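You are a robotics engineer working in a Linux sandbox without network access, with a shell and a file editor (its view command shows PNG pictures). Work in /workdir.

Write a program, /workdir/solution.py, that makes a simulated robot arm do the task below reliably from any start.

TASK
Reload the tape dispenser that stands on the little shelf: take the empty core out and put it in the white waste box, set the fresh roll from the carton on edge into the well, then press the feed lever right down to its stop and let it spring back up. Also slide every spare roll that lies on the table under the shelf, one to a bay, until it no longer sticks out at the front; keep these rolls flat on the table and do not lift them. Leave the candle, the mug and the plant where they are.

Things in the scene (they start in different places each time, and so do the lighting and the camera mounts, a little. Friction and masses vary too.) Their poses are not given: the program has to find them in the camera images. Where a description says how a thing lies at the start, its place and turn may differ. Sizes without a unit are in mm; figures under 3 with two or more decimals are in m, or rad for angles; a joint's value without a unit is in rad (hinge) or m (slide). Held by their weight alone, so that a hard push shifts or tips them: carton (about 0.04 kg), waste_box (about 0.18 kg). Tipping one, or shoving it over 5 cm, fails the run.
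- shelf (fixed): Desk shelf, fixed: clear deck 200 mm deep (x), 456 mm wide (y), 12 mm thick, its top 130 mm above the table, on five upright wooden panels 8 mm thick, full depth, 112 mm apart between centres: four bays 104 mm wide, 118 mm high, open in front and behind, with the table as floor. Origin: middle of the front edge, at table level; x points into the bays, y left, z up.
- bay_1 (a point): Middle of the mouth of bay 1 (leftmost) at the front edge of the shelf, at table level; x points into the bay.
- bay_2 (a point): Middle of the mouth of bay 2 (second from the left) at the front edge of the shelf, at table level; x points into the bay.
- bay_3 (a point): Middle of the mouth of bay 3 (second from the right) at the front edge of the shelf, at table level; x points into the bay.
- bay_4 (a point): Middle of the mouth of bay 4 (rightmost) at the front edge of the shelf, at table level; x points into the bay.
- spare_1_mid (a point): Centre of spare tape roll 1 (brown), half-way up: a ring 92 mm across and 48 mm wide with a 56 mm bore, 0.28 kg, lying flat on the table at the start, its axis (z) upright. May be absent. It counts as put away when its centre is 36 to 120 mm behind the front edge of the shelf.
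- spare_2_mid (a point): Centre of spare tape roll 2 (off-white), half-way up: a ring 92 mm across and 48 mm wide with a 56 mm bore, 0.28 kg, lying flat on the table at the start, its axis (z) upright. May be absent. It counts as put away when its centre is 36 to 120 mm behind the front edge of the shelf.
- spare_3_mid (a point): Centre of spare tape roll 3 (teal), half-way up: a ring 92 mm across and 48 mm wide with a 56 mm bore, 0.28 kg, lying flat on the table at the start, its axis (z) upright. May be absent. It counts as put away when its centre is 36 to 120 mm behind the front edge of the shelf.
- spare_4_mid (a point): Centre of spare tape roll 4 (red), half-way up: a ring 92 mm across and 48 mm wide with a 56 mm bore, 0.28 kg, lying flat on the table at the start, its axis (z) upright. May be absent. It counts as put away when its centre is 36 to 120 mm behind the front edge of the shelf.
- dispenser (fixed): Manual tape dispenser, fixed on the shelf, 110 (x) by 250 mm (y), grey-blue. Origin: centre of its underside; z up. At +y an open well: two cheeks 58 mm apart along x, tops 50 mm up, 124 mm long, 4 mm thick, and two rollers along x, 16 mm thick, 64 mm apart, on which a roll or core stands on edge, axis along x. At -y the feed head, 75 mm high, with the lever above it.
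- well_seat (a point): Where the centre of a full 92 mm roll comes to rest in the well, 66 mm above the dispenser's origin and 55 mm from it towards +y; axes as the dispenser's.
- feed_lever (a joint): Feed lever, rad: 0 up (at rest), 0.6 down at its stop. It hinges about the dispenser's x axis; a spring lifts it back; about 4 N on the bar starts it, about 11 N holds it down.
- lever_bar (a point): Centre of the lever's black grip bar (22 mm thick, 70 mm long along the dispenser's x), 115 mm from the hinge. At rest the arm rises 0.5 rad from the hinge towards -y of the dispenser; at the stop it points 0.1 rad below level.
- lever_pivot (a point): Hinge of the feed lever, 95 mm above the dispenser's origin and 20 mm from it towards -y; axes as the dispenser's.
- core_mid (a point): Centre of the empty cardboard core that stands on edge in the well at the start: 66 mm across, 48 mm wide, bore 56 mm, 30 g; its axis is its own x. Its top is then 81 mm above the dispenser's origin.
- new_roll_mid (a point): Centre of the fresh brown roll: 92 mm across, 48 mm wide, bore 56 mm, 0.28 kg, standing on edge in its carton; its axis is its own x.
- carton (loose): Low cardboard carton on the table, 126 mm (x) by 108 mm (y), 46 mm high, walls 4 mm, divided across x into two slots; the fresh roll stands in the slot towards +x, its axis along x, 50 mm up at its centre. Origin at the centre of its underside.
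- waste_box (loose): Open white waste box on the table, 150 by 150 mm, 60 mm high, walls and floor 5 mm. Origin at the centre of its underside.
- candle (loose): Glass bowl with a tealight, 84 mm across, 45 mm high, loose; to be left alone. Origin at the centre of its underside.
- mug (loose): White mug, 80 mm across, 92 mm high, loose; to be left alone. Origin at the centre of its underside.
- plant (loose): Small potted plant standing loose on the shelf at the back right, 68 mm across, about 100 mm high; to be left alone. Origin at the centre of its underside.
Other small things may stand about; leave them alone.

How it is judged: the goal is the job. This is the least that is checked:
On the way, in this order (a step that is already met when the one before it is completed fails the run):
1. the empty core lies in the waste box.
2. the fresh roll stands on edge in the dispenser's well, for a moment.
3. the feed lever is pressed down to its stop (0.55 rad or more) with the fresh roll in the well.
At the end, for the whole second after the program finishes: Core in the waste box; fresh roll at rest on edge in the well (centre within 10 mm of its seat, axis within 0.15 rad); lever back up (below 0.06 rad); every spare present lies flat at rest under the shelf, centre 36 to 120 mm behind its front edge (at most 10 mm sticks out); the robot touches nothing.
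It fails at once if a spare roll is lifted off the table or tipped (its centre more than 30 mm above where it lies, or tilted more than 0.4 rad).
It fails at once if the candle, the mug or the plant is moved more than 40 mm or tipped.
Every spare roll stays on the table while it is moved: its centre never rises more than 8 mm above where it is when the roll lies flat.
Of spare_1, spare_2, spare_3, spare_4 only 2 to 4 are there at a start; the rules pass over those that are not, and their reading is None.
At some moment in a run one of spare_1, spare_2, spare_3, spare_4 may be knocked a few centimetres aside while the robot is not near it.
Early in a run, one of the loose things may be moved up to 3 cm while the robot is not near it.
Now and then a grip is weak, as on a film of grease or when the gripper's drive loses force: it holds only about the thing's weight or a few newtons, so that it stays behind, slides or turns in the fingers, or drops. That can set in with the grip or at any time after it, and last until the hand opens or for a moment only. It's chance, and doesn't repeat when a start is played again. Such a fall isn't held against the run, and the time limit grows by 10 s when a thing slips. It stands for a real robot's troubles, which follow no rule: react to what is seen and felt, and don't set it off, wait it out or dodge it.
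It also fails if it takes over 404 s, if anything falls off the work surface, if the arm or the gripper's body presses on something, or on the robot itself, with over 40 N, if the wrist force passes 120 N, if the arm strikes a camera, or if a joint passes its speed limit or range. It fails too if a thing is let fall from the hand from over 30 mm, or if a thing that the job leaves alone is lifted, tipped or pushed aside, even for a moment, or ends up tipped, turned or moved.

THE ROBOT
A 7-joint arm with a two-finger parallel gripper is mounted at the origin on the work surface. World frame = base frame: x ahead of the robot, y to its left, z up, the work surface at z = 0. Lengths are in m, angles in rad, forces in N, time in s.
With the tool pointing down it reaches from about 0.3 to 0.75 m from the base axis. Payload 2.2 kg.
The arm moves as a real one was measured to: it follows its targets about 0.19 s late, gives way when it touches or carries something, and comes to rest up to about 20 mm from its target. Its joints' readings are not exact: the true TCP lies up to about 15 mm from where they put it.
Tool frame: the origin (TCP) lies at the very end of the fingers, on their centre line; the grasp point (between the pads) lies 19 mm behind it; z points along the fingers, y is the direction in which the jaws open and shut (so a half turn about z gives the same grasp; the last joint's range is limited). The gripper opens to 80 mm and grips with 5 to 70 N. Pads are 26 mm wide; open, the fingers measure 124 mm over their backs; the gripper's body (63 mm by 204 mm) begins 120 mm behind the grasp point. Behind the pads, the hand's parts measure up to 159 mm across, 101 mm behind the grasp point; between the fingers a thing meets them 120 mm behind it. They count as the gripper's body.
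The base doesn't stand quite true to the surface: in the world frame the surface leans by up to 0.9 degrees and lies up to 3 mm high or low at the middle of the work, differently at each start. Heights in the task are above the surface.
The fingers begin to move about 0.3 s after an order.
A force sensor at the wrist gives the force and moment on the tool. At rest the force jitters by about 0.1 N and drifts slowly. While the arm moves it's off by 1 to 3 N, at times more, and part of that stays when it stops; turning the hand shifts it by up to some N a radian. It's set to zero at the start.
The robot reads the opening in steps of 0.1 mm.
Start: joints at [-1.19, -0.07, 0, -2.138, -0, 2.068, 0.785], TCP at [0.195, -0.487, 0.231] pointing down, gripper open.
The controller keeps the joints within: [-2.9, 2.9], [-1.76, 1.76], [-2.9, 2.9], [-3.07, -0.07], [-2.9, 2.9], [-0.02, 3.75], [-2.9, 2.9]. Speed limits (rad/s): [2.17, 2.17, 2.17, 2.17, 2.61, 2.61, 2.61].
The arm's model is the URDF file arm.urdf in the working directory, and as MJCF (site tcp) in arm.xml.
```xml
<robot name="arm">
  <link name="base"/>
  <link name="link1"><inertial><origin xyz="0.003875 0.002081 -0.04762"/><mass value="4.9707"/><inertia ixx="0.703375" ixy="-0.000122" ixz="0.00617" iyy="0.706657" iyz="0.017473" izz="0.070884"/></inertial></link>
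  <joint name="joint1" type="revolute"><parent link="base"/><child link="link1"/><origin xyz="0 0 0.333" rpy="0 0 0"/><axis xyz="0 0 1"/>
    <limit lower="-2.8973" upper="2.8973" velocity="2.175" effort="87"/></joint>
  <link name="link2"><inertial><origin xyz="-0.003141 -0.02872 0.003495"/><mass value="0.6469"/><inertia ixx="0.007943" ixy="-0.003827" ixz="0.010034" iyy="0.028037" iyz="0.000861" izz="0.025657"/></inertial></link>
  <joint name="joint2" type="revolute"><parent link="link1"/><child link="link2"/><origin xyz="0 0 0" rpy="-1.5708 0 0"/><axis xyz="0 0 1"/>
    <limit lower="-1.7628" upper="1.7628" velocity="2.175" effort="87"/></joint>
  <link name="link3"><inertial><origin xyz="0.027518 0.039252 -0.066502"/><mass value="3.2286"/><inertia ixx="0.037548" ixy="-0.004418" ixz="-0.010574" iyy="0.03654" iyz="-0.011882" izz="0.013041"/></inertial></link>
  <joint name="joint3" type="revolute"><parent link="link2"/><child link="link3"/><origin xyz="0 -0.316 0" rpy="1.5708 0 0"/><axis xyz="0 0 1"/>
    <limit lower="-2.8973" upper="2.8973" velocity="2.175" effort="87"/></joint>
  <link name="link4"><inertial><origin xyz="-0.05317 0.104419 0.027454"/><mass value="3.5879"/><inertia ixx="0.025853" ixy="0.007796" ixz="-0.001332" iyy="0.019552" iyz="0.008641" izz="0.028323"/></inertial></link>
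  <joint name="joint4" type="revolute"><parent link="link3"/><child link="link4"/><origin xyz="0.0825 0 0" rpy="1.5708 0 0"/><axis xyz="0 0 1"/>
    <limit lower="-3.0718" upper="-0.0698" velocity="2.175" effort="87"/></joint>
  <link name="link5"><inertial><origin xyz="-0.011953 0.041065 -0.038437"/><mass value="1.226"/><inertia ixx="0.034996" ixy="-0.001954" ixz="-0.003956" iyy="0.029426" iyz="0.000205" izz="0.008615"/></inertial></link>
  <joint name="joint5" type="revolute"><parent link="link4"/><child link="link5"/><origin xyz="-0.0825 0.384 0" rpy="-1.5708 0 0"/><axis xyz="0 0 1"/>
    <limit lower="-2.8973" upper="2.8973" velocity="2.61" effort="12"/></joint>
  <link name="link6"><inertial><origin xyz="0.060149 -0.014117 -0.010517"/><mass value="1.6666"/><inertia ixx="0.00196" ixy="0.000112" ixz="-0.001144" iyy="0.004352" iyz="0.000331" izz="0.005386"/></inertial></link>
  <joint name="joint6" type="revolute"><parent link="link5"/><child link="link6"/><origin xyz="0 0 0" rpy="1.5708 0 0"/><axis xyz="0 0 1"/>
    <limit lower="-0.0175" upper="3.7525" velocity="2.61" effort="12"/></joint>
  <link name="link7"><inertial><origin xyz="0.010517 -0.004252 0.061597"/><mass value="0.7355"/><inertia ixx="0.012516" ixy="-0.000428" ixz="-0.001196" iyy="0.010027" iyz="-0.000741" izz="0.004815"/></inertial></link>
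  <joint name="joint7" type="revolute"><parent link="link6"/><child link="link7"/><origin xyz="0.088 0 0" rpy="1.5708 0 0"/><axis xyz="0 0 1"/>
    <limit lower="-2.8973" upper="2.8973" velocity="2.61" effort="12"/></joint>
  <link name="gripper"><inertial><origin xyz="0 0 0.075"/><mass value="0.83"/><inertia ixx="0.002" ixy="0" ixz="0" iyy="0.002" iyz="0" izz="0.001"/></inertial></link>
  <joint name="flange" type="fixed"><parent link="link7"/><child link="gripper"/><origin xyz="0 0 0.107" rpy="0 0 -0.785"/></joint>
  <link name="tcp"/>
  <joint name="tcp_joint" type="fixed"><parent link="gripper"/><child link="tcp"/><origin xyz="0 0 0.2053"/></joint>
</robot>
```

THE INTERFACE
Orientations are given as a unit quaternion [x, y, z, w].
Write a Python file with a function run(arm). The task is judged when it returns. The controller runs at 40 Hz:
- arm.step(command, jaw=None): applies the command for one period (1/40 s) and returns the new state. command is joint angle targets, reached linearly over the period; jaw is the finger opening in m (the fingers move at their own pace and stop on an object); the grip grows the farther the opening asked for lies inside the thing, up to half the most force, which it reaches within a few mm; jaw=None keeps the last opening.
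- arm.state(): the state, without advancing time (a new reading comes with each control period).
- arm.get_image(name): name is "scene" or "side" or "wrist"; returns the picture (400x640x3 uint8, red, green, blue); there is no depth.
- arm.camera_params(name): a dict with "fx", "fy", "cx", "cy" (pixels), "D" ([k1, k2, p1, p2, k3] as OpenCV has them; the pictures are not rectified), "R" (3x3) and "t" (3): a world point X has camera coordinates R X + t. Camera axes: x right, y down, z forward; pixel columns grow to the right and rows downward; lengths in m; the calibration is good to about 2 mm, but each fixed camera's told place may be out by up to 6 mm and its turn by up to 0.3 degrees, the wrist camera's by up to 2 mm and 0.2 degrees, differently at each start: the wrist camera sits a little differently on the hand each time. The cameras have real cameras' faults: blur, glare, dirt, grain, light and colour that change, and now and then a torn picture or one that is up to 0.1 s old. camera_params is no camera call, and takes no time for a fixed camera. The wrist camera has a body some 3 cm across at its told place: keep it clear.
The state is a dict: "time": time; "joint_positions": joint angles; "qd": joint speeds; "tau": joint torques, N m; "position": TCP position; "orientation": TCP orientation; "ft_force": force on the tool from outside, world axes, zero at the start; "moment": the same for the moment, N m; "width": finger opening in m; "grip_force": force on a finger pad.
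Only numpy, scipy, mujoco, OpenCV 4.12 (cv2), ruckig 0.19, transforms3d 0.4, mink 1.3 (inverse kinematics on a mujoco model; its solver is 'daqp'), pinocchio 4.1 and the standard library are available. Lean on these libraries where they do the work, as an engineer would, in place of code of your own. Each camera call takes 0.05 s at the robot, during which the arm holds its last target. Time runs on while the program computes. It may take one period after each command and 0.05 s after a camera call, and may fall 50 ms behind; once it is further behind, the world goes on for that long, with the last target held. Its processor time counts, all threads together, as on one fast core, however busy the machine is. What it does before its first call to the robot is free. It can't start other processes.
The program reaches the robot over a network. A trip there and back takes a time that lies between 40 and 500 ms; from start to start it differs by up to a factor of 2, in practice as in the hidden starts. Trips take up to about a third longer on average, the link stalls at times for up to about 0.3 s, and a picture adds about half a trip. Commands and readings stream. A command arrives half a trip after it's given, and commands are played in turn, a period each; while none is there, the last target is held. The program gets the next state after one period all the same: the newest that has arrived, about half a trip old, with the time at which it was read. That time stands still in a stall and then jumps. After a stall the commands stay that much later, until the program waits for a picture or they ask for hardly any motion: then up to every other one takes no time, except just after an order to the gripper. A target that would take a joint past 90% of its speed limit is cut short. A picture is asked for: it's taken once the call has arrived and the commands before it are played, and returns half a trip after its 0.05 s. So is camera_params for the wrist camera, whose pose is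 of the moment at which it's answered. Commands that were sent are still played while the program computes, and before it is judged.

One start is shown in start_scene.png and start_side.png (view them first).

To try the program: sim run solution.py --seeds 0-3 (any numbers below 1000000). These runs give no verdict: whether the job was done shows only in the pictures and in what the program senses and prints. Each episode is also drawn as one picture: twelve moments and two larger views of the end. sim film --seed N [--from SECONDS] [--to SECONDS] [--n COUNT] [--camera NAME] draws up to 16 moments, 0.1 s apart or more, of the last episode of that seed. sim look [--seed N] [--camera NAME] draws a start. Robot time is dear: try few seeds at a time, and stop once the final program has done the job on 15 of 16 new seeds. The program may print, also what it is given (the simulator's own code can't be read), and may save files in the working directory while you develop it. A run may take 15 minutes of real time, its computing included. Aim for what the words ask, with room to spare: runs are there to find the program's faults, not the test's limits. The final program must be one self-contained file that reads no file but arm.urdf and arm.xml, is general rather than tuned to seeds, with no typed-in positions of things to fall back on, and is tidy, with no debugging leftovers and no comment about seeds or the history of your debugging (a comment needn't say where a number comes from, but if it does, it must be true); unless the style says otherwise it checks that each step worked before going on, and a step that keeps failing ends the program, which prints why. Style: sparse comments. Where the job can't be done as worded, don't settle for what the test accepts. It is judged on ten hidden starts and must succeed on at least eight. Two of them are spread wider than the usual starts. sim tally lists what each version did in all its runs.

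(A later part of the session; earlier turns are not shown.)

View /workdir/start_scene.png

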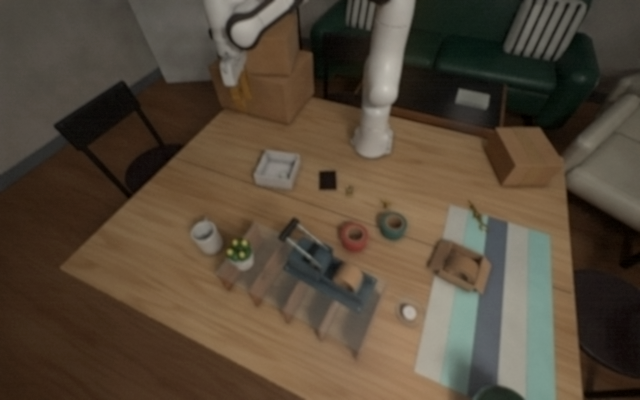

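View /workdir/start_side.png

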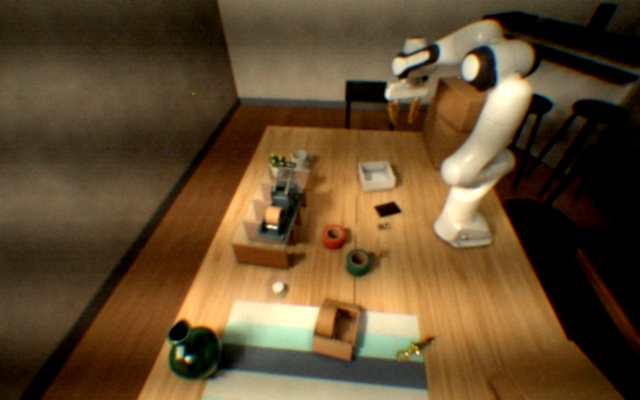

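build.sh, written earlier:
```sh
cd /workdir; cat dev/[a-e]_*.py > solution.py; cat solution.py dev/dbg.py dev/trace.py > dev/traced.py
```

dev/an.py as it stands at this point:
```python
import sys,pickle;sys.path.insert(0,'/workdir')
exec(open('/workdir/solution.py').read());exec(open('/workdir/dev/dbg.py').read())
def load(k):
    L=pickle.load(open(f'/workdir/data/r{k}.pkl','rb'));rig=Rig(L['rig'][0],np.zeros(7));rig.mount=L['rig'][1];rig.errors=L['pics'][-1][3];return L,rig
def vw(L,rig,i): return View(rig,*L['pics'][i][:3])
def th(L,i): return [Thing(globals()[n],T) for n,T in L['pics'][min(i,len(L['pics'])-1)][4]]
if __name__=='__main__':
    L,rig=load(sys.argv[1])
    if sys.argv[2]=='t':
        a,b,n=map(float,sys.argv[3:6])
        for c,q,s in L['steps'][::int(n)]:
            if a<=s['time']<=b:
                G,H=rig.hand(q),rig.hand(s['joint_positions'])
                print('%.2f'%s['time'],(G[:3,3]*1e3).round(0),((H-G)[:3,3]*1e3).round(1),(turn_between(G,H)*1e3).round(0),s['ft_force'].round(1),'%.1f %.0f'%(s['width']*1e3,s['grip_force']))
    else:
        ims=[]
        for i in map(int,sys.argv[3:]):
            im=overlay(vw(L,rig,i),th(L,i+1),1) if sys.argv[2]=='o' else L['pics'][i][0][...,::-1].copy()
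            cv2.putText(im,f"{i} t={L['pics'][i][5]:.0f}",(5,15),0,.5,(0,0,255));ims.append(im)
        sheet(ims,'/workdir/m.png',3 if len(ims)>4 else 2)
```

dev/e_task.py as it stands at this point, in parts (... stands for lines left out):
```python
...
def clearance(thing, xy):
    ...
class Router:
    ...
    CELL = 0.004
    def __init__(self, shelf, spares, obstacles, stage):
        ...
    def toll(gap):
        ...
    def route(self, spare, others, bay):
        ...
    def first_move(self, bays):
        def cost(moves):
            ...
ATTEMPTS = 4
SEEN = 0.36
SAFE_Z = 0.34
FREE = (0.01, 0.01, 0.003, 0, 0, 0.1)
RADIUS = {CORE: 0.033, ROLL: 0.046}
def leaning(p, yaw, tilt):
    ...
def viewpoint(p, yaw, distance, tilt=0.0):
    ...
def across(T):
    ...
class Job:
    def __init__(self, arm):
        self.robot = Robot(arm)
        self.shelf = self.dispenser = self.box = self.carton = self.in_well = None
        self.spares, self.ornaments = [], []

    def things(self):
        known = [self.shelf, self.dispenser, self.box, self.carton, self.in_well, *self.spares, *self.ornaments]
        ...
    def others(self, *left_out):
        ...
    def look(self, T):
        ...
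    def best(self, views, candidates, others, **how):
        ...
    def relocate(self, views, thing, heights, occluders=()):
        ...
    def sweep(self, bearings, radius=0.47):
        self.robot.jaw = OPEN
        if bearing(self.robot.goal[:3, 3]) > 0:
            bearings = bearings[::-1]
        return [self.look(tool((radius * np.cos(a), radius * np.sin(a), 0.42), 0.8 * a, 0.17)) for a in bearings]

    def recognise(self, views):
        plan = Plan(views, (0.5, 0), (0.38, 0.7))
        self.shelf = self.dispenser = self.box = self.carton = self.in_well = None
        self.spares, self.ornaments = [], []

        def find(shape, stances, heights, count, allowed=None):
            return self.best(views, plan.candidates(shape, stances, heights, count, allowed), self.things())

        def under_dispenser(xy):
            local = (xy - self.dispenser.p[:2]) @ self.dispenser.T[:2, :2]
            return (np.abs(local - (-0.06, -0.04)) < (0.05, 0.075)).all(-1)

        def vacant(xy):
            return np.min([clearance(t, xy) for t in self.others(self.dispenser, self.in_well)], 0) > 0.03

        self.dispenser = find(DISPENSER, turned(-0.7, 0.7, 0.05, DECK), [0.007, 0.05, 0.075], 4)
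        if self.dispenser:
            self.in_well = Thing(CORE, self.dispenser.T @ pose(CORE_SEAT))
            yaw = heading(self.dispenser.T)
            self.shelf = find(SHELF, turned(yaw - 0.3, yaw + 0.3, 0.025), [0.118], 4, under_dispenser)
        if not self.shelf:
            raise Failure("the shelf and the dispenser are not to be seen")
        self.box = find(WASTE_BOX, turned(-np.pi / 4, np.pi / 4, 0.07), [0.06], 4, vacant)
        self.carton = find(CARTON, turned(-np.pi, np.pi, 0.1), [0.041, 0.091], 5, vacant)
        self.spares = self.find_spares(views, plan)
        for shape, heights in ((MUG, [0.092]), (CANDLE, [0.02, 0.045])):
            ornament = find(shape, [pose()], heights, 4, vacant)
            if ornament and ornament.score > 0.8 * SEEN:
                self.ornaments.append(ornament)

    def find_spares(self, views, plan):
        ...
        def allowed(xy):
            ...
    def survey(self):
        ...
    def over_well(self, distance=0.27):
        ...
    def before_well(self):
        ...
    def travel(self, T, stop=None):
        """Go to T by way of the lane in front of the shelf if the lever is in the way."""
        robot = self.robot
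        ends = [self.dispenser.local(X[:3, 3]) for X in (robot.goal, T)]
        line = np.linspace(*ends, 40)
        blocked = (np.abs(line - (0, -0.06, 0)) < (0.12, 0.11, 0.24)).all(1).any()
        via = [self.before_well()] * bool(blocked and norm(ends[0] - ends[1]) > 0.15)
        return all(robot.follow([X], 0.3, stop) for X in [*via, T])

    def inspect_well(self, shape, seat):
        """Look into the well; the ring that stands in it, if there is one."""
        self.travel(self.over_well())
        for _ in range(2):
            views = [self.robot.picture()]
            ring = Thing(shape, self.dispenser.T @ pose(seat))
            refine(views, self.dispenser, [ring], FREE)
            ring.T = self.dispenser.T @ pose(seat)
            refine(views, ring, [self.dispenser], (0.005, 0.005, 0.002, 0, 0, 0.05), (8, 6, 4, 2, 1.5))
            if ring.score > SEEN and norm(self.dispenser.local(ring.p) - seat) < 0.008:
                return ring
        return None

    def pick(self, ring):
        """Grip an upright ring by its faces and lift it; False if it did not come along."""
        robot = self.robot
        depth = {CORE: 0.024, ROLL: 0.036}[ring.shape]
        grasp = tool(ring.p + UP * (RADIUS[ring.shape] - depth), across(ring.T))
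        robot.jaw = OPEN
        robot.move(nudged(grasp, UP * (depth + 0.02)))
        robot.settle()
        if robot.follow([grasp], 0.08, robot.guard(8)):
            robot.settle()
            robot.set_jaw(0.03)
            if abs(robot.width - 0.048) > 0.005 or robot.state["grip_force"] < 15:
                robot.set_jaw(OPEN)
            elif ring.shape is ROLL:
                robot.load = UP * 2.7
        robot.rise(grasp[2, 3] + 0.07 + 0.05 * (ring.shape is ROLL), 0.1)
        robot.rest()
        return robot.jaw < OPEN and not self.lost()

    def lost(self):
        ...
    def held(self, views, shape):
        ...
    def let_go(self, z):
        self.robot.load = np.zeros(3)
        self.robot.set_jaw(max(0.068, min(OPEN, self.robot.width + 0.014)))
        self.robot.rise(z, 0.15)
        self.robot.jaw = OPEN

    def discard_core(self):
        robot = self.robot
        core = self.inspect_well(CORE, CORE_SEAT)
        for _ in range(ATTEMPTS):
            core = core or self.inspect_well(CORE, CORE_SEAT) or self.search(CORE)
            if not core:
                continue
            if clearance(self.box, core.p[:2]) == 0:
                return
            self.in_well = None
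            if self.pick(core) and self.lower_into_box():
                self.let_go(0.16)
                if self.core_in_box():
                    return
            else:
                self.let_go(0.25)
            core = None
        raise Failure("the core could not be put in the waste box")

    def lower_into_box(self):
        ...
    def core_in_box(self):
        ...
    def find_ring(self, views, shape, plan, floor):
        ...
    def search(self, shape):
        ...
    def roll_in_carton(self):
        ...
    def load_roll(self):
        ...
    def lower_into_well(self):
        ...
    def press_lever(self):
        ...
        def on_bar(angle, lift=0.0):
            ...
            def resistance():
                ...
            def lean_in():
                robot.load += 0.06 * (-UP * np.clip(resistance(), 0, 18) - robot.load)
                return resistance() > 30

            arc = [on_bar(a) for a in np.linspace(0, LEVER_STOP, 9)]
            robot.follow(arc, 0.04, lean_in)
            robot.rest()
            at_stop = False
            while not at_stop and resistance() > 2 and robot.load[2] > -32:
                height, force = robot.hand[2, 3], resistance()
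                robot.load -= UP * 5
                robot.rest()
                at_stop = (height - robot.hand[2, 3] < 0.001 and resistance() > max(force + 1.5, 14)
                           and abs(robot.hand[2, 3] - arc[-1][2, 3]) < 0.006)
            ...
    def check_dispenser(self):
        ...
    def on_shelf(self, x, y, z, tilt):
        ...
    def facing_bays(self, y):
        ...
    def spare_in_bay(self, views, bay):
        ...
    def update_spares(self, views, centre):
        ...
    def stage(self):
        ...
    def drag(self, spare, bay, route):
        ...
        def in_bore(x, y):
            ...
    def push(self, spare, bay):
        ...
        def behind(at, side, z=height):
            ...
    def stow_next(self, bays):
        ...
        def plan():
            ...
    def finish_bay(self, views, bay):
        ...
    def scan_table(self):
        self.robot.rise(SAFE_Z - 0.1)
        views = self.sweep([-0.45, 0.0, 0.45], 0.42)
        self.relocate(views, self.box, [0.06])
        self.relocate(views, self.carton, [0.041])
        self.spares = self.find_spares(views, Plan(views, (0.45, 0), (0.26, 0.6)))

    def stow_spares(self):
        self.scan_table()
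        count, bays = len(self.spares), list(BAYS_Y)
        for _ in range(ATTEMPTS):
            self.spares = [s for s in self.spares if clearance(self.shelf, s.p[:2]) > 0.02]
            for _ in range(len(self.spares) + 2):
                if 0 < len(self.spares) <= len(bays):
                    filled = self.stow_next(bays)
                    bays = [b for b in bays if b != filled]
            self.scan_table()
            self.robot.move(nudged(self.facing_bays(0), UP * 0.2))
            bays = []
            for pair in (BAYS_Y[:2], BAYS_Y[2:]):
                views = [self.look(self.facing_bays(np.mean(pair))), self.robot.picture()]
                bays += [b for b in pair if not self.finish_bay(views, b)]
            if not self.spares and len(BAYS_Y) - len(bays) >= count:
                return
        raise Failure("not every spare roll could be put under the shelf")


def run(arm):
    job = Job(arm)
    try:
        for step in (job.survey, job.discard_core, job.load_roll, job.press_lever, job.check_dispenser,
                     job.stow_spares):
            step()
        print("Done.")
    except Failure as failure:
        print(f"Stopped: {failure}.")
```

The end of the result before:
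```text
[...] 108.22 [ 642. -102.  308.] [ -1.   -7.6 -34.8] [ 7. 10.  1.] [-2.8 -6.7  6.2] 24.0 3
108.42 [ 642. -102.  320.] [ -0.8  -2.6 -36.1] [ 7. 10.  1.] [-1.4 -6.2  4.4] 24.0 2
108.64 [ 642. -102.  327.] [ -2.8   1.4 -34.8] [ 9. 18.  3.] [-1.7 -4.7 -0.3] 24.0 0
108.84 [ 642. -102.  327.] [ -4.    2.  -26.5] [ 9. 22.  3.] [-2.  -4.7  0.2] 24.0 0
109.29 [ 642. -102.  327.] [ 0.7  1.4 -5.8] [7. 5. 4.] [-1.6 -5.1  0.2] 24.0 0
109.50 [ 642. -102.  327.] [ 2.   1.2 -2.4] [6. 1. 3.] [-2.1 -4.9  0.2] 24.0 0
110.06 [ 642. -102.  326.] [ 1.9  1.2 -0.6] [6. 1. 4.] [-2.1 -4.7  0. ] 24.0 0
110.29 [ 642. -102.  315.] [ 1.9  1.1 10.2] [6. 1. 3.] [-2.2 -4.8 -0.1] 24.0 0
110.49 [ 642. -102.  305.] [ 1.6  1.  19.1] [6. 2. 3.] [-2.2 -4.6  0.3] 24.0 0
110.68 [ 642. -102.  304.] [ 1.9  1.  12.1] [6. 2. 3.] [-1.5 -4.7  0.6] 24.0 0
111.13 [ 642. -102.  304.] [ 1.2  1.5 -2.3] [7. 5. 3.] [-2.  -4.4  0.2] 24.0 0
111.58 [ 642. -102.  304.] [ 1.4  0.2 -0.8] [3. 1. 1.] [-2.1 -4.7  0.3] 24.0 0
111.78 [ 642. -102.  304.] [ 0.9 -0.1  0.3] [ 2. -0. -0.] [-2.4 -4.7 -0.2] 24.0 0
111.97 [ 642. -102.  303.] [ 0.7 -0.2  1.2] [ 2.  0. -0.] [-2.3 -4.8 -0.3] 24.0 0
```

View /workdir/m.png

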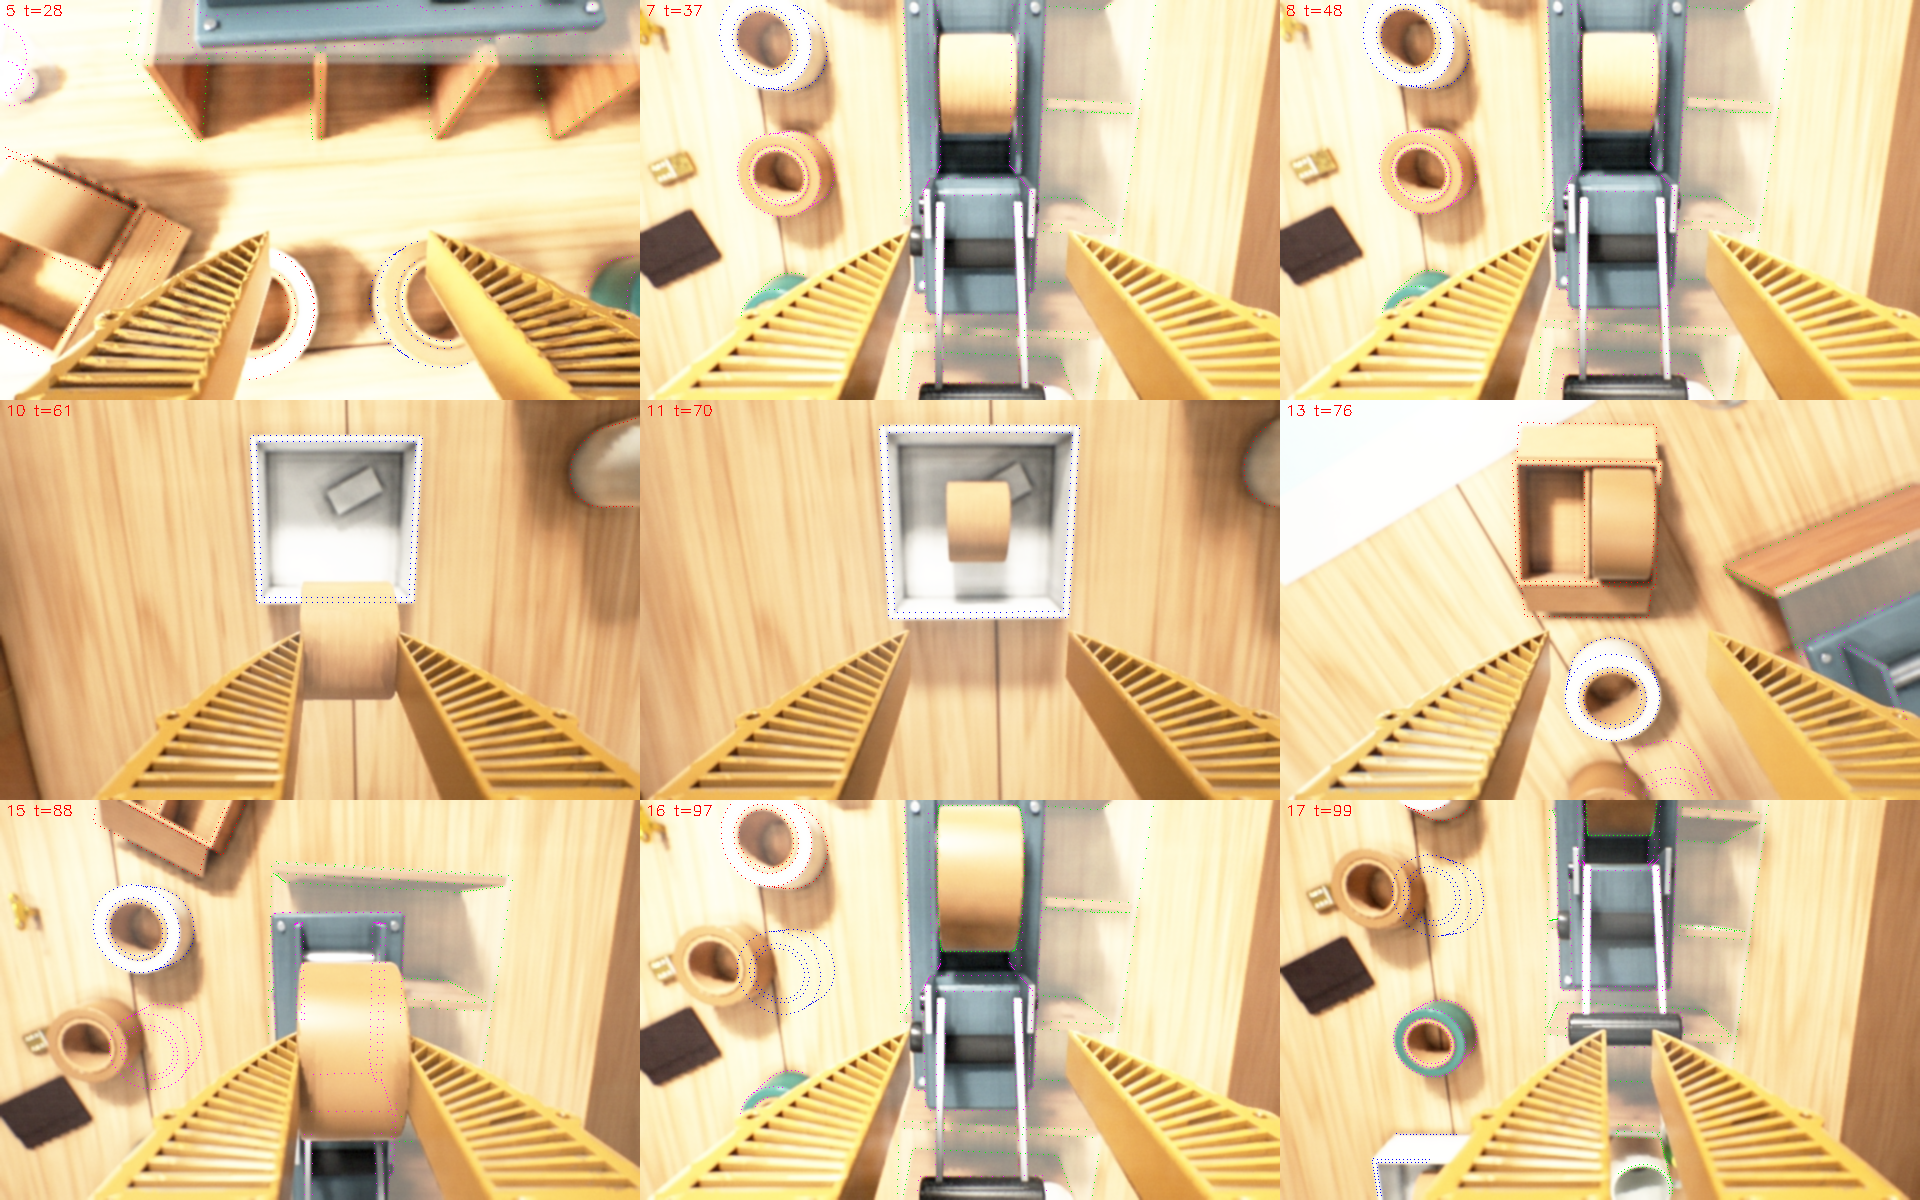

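```bash
cd /workdir; cat > dev/ed.py <<'E'
def sub(f,*pairs):
    s=open('/workdir/dev/'+f).read()
    for a,b in zip(pairs[::2],pairs[1::2]):
        assert s.count(a)==1,(s.count(a),a)
        s=s.replace(a,b)
    open('/workdir/dev/'+f,'w').write(s)
def between(f,a,b,new):
    s=open('/workdir/dev/'+f).read();i=s.index(a);j=s.index(b,i) if b else len(s)
    open('/workdir/dev/'+f,'w').write(s[:i]+new+s[j:])
E
cd dev; python - <<'E'
from ed import *
f='e_task.py'
sub(f,'(0.005, 0.005, 0.002, 0, 0, 0.05)','(0.005, 0.005, 0, 0, 0, 0.05)','{CORE: 0.024, ROLL: 0.036}','{CORE: 0.026, ROLL: 0.041}',
'''< 0.001 and resistance() > max(force + 1.5, 14)
                           and abs(robot.hand[2, 3] - arc[-1][2, 3]) < 0.006)''','''< 0.0025 and resistance() > max(force + 2.5, 16)
                           and -0.016 < robot.hand[2, 3] - arc[-1][2, 3] < 0.003)''')
between(f,'    def stow_spares',None,'''    def stow_spares(self):
        self.spares = [s for s in self.spares if clearance(self.shelf, s.p[:2]) > 0.02]
        self.spare_count = max(self.spare_count, len(self.spares))
        self.robot.rise(SAFE_Z)
        self.robot.move(nudged(self.facing_bays(0), UP * 0.18))
        for _ in range(2 * len(self.spares) + 1):
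            if 0 < len(self.spares) <= len(self.bays):
                filled = self.stow_next(self.bays)
                self.bays = [b for b in self.bays if b != filled]

    def check_spares(self):
        for _ in range(ATTEMPTS):
            self.scan_table()
            self.stow_spares()
            self.bays = []
            for pair in (BAYS_Y[:2], BAYS_Y[2:]):
                views = [self.look(self.facing_bays(np.mean(pair))), self.robot.picture()]
                self.bays += [b for b in pair if not self.finish_bay(views, b)]
            if not self.spares and len(BAYS_Y) - len(self.bays) >= self.spare_count:
                return
        raise Failure("not every spare roll could be put under the shelf")


def run(arm):
    job = Job(arm)
    try:
        job.survey()
        job.stow_spares()
        job.discard_core()
        job.load_roll()
        job.press_lever()
        job.check_dispenser()
        job.check_spares()
        print("Done.")
    except Failure as failure:
        print(f"Stopped: {failure}.")
''')
sub(f,'''        self.spares, self.ornaments = [], []

    def things''','''        self.spares, self.ornaments = [], []
        self.bays, self.spare_count = list(BAYS_Y), 2

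    def things''',
'''        robot = self.robot
        core = self.inspect_well(CORE, CORE_SEAT)
''','''        self.robot.jaw = OPEN
        self.robot.rise(0.26)
        self.robot.move(self.before_well())
''','core = core or self.inspect_well','core = self.inspect_well','            core = None\n','')
E
sh build.sh; cd ..; sim film --seed 0 --from 100 --to 107 --n 6 --camera wrist; time sim run dev/traced.py --seeds 0,1,3,6
```

```text
picture: /workdir/pics/part_0_0.png
seed 0: ran (66.38 s, 17.07 s of it while the program computed)
  peaks (forces smoothed over 0.04 s; joint_speed as a share of its limit): {'wrist_N': 2.07, 'joint_speed': 0.63}
  printed:
    11 p4 find_spares [(407 -193 0 y-0.000 s0.53) (435 -10 0 y0.000 s0.41) (444 130 0 y0.000 s0.36)] 
    11 p4 recognise - [(576 -40 0 y-0.065 s0.28) (652 20 130 y-0.009 s0.32) (390 -434 0 y-0.020 s0.44) (502 289 0 y2.643 s0.34) (652 75 178 y-0.009 s0.00) (407 -193 0 y-0.000 s0.53) (435 -10 0 y0.000 s0.41) (444 130 0 y0.000 s0.36) (688 -389 0 y-0.000 s0.40) (832 -200 0 y0.000 s0.32)][0. 0. 0. 0. 0. 0. 0. 0. 0. 0. 0. 0. 0. 0. 0. 0.]
    11 p4 find_spares [(405 -185 0 y-0.000 s0.72) (431 -4 0 y0.000 s0.63) (437 134 0 y0.000 s0.63)] 
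    11 p4 recognise - [(576 -38 0 y-0.076 s0.48) (645 22 130 y-0.024 s0.49) (385 -423 0 y-0.030 s0.55) (494 291 0 y-0.508 s0.50) (646 77 178 y-0.024 s0.00) (405 -185 0 y-0.000 s0.72) (431 -4 0 y0.000 s0.63) (437 134 0 y0.000 s0.63) (673 -376 0 y-0.000 s0.64) (665 362 0 y-0.000 s0.29)][-0.   1.5  2.9 -0.9  5.3 -7.4 15.2  0.  -0.7  0.1 -0.6 -0.   0.7 -1.2 -1.6  8. ]
    32 p6 survey - [(576 -42 0 y-0.085 s0.48) (645 18 130 y-0.027 s0.49) (383 -424 0 y-0.042 s0.55) (496 287 0 y-0.504 s0.50) (646 73 178 y-0.013 s0.00) (405 -188 0 y0.003 s0.72) (432 -7 0 y0.003 s0.63) (438 132 0 y0.002 s0.63) (670 -381 0 y-0.001 s0.64) (669 357 0 y0.001 s0.29)][-0.   1.3 -4.4 -7.8  7.4 -3.7 17.9  1.  -0.7 -2.2 -3.9  2.2  0.8  0.2 -4.2 10. ]
    39 p7 find_spares [(406 -186 0 y-0.000 s0.63) (433 -5 0 y0.000 s0.62)] 
    47 p7 drag -  dF [2.1 2.5 2.5] w 12.0 g 0
    49 p8 find_spares [(518 -205 0 y-0.001 s0.62) (432 -5 0 y-0.000 s0.60)] 
    55 p8 push - [ -44.3 -167.6    0. ](577 -42 0 y-0.087 s0.53) dF [1.9 1.7 1.9] w 30.0 g 0
    57 p9 spare_in_bay (627 -215 0 y-0.087 s0.47) [  64.4 -168.8    0. ]
    59 p10 find_spares [(438 134 0 y-0.000 s0.73) (361 5 0 y-0.000 s0.56)] 
    Stopped: the arm cannot reach [ 0.427 -0.039  0.02 ].
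    log 19975
seed 1: ran (42.28 s, 15.84 s of it while the program computed)
  peaks (forces smoothed over 0.04 s; joint_speed as a share of its limit): {'wrist_N': 12.04, 'joint_speed': 0.63}
  printed:
    10 p4 find_spares [(401 -152 0 y0.000 s0.47) (495 12 0 y0.000 s0.42)] 
    10 p4 recognise - [(567 -31 0 y0.072 s0.40) (622 10 130 y0.044 s0.38) (349 274 0 y-0.092 s0.56) (446 -293 0 y0.077 s0.49) (619 65 178 y0.044 s0.00) (401 -152 0 y0.000 s0.47) (495 12 0 y0.000 s0.42) (627 -384 0 y-0.000 s0.48) (661 360 0 y0.000 s0.31)][0. 0. 0. 0. 0. 0. 0. 0. 0. 0. 0. 0. 0. 0. 0. 0.]
    10 p4 find_spares [(485 17 0 y0.000 s0.66) (399 -143 0 y0.000 s0.54)] 
    10 p4 recognise - [(555 -29 0 y0.084 s0.56) (613 14 130 y0.057 s0.55) (342 278 0 y-0.107 s0.69) (444 -285 0 y0.063 s0.57) (610 69 178 y0.057 s0.00) (485 17 0 y0.000 s0.66) (399 -143 0 y0.000 s0.54) (622 -376 0 y-0.000 s0.67) (651 359 0 y0.000 s0.45)][ 0.   6.7  3.9  1.4  8.2 -4.4  9.5 -0.5  0.1 -0.  -1.2 -1.3  0.4 -0.4  0.5 -0.2]
    31 p6 survey - [(555 -33 0 y0.072 s0.56) (612 10 130 y0.050 s0.55) (347 277 0 y-0.117 s0.69) (442 -287 0 y0.061 s0.57) (609 65 178 y0.047 s0.00) (485 14 0 y0.002 s0.66) (398 -145 0 y-0.001 s0.54) (618 -380 0 y-0.001 s0.67) (654 355 0 y0.001 s0.45)][  0.    9.    2.7  -3.5   7.3  -2.   19.9   0.2   2.7   0.4   0.3   1.3   0.3  -2.6   0.9 -10.4]
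    37 p7 find_spares [(485 14 0 y-0.000 s0.71) (399 -145 0 y0.000 s0.48)] 
    Stopped: the arm cannot reach [0.484 0.014 0.05 ].
    log 16228
seed 3: ran (41.33 s, 18.57 s of it while the program computed)
  peaks (forces smoothed over 0.04 s; joint_speed as a share of its limit): {'wrist_N': 1.61, 'joint_speed': 0.6}
  printed:
    10 p4 find_spares [(444 -191 0 y-0.000 s0.47) (440 -12 0 y-0.000 s0.44) (436 -304 0 y-0.000 s0.42) (429 115 0 y-0.000 s0.41)] 
    10 p4 recognise - [(564 -36 0 y0.008 s0.31) (617 -1 130 y-0.053 s0.38) (392 316 0 y-0.084 s0.52) (382 -478 0 y0.152 s0.43) (620 54 178 y-0.053 s0.00) (444 -191 0 y-0.000 s0.47) (440 -12 0 y-0.000 s0.44) (436 -304 0 y-0.000 s0.42) (429 115 0 y-0.000 s0.41) (659 -360 0 y-0.000 s0.45) (657 387 0 y0.000 s0.36)][0. 0. 0. 0. 0. 0. 0. 0. 0. 0. 0. 0. 0. 0. 0. 0.]
    10 p4 find_spares [(448 -182 0 y-0.000 s0.80) (434 -4 0 y0.000 s0.74) (430 -294 0 y-0.000 s0.66) (421 121 0 y0.000 s0.66)] 
    10 p4 recognise - [(549 -33 0 y0.016 s0.40) (612 7 130 y-0.064 s0.59) (386 321 0 y-0.092 s0.71) (381 -469 0 y0.137 s0.52) (616 62 178 y-0.064 s0.00) (448 -182 0 y-0.000 s0.80) (434 -4 0 y0.000 s0.74) (430 -294 0 y-0.000 s0.66) (421 121 0 y0.000 s0.66) (657 -352 0 y-0.000 s0.68) (653 390 0 y0.000 s0.48)][  0.    3.5   3.1   7.4  10.1 -13.2  10.1   0.   -0.1  -0.3  -1.3  -1.2   0.4   6.1  -6.5  18.9]
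    31 p6 survey - [(555 -38 0 y0.011 s0.40) (612 2 130 y-0.072 s0.59) (388 319 0 y-0.105 s0.71) (377 -471 0 y0.117 s0.52) (617 56 178 y-0.070 s0.00) (446 -185 0 y0.001 s0.80) (434 -7 0 y0.006 s0.74) (427 -297 0 y0.000 s0.66) (422 118 0 y0.003 s0.66) (653 -358 0 y0.000 s0.68) (657 384 0 y0.002 s0.48)][-0.   2.3 -0.7 -7.2  7.6 -3.1 17.6  0.6  1.1 -0.9 -0.7  0.8  0.5 12.1 -5.8 20.7]
    38 p7 find_spares [(435 -7 0 y0.000 s0.62) (422 118 0 y-0.000 s0.62)] 
    Stopped: the arm cannot reach [0.408 0.118 0.077].
    log 21204
seed 6: ran (72.41 s, 19.23 s of it while the program computed)
  peaks (forces smoothed over 0.04 s; joint_speed as a share of its limit): {'wrist_N': 4.14, 'joint_speed': 0.65}
  printed:
    10 p4 find_spares [(439 -173 0 y0.000 s0.46) (534 169 0 y0.000 s0.43) (586 -243 0 y0.000 s0.40) (450 -13 0 y-0.000 s0.40)] 
    10 p4 recognise - [(666 71 0 y-0.025 s0.24) (692 123 130 y-0.141 s0.34) (407 -382 0 y-0.024 s0.53) (367 395 0 y-2.820 s0.38) (700 177 178 y-0.141 s0.00) (439 -173 0 y0.000 s0.46) (534 169 0 y0.000 s0.43) (586 -243 0 y0.000 s0.40) (450 -13 0 y-0.000 s0.40) (683 -346 0 y-0.000 s0.40) (729 390 0 y0.000 s0.37)][0. 0. 0. 0. 0. 0. 0. 0. 0. 0. 0. 0. 0. 0. 0. 0.]
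    10 p4 find_spares [(536 173 0 y0.000 s0.72) (589 -241 0 y-0.000 s0.72) (442 -169 0 y0.000 s0.70) (457 -8 0 y0.000 s0.65)] 
    10 p4 recognise - [(602 76 0 y-0.031 s0.22) (690 126 130 y-0.057 s0.47) (406 -377 0 y-0.028 s0.62) (365 398 0 y0.271 s0.50) (693 180 178 y-0.057 s0.00) (536 173 0 y0.000 s0.72) (589 -241 0 y-0.000 s0.72) (442 -169 0 y0.000 s0.70) (457 -8 0 y0.000 s0.65) (675 -340 0 y0.000 s0.62) (733 391 0 y0.000 s0.38)][-0.  19.   1.   1.3  5.1  2.3 15.2  1.6 -0.7  0.   0.5  1.5  0.7  3.8 -1.2 -4. ]
    31 p6 survey - [(596 77 0 y-0.024 s0.22) (683 125 130 y-0.058 s0.47) (402 -373 0 y-0.032 s0.62) (362 395 0 y0.267 s0.50) (686 180 178 y-0.053 s0.00) (531 172 0 y0.006 s0.72) (584 -239 0 y0.002 s0.72) (438 -167 0 y0.002 s0.70) (453 -7 0 y0.003 s0.65) (669 -336 0 y0.001 s0.62) (727 388 0 y0.001 s0.38)][ 0.   4.4  2.7 -4.6  7.7 -2.2 19.  -0.4  1.5 -0.6  1.3  0.8  0.5 -2.1 -4.   1.6]
    38 p7 find_spares [(531 172 0 y0.000 s0.77) (469 61 0 y0.000 s0.55)] 
    47 p7 drag -  dF [1.6 2.5 4.2] w 12.0 g 0
    48 p8 find_spares [(553 245 0 y-0.000 s0.68) (469 59 0 y-0.000 s0.54)] 
    54 p8 push - [-48.9 165.6   0. ](598 78 0 y-0.023 s0.23) dF [2.8 1.7 1.8] w 30.0 g 0
    56 p9 spare_in_bay (667 244 0 y-0.023 s0.55) [ 65.3 167.    0. ]
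    59 p10 find_spares [(439 -169 0 y0.000 s0.62) (469 61 0 y-0.000 s0.58)] 
    65 p10 drag -  dF [2.2 1.9 3.4] w 12.0 g 0
    67 p11 find_spares [(554 132 0 y-0.000 s0.53)] 
    Stopped: the arm cannot reach [0.577 0.135 0.022].
    log 17756
seed 0 drawn, picture: /workdir/pics/film_11_0.png
seed 1 drawn, picture: /workdir/pics/film_11_1.png
seed 3 drawn, picture: /workdir/pics/film_11_3.png
seed 6 drawn, picture: /workdir/pics/film_11_6.png
4 run

real	1m51.746s
user	0m0.034s
sys	0m0.004s
```

```bash
cd /workdir; cat > dev/t3.py <<'E'
from an import *
for k in '19975 16228 21204 17756'.split():
    L,rig=load(k)
    for c,q,s in L['steps'][-9::4]: print(k,q,rig.hand(q)[:3,3],rig.hand(q)[:3,2],s['ft_force'])
E
python dev/t3.py; python dev/an.py 17756 o 1 2 3 5 6 8 9 10 11; sim film --seed 1 --from 39 --to 42.2 --n 8 --camera side
```

View /workdir/m.png

View /workdir/pics/film_11_1.png

View /workdir/pics/part_0_0.png

```text
19975 [-0.0507 -0.0393  0.0014 -2.9354  0.0805  3.1996  0.7122] [ 0.4132 -0.0313  0.02  ] [ 0.2761 -0.0241 -0.9608] [-3.7001 -0.1053 -0.1976]
19975 [ 0.0458 -0.0197 -0.0358 -2.9216  0.2405  3.2289  0.5522] [ 0.422  -0.0252  0.0209] [ 0.2971 -0.0221 -0.9546] [-2.5617  0.4509 -0.6338]
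19975 [-0.0901 -0.0019 -0.0007 -2.9226  0.1067  3.266   0.7122] [ 0.4249 -0.0548  0.0205] [ 0.3134 -0.0486 -0.9484] [-3.1665 -0.9879 -0.089 ]
16228 [ 0.2503  0.1753 -0.003  -2.58    1.4135  3.2119 -0.4904] [0.4942 0.0149 0.0252] [ 0.3884  0.028  -0.9211] [-3.4187  3.9967 11.7949]
16228 [ 0.2422  0.1278 -0.004  -2.6392  1.2578  3.2114 -0.3356] [0.4876 0.0129 0.0333] [ 0.3867  0.0269 -0.9218] [-3.5267  4.1299 11.8455]
16228 [ 0.2125  0.0612 -0.0074 -2.7203  1.0978  3.2079 -0.1756] [0.4722 0.001  0.0407] [ 0.3807  0.0201 -0.9245] [-3.6252  4.0608 11.727 ]
21204 [ 0.3114 -0.4529  0.0018 -2.9701 -0.2562  2.7908  1.2932] [0.377  0.1149 0.1124] [ 0.2603 -0.0052 -0.9655] [-1.1125  0.4034  0.8348]
21204 [ 0.2488 -0.3364  0.0049 -2.9715 -0.4162  2.9508  1.4406] [0.3916 0.1116 0.0909] [ 0.3023 -0.0027 -0.9532] [-1.5544 -0.0353  1.4379]
21204 [ 0.1527 -0.2342  0.0135 -2.9314 -0.5762  3.0758  1.6006] [0.4188 0.1054 0.0843] [ 0.35    0.0158 -0.9366] [-1.8154  0.3342  0.1554]
17756 [ 0.1243  0.3104 -0.0027 -2.3217 -1.6977  3.0728  2.648 ] [0.5661 0.1365 0.0245] [ 0.4897 -0.0131 -0.8718] [-3.0477 -0.2582 -1.4771]
17756 [ 0.1064  0.3237  0.0238 -2.2935 -1.8577  3.0542  2.7982] [0.571  0.1361 0.0235] [ 0.517  -0.0142 -0.8559] [-2.8591 -0.3632 -0.4938]
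17756 [-0.0536  0.346   0.1838 -2.2932 -1.9632  2.9618  2.7983] [0.5753 0.1188 0.0147] [ 0.539  -0.0526 -0.8407] [-1.094  -0.1909 -1.0199]
picture: /workdir/pics/part_1_1.png
```

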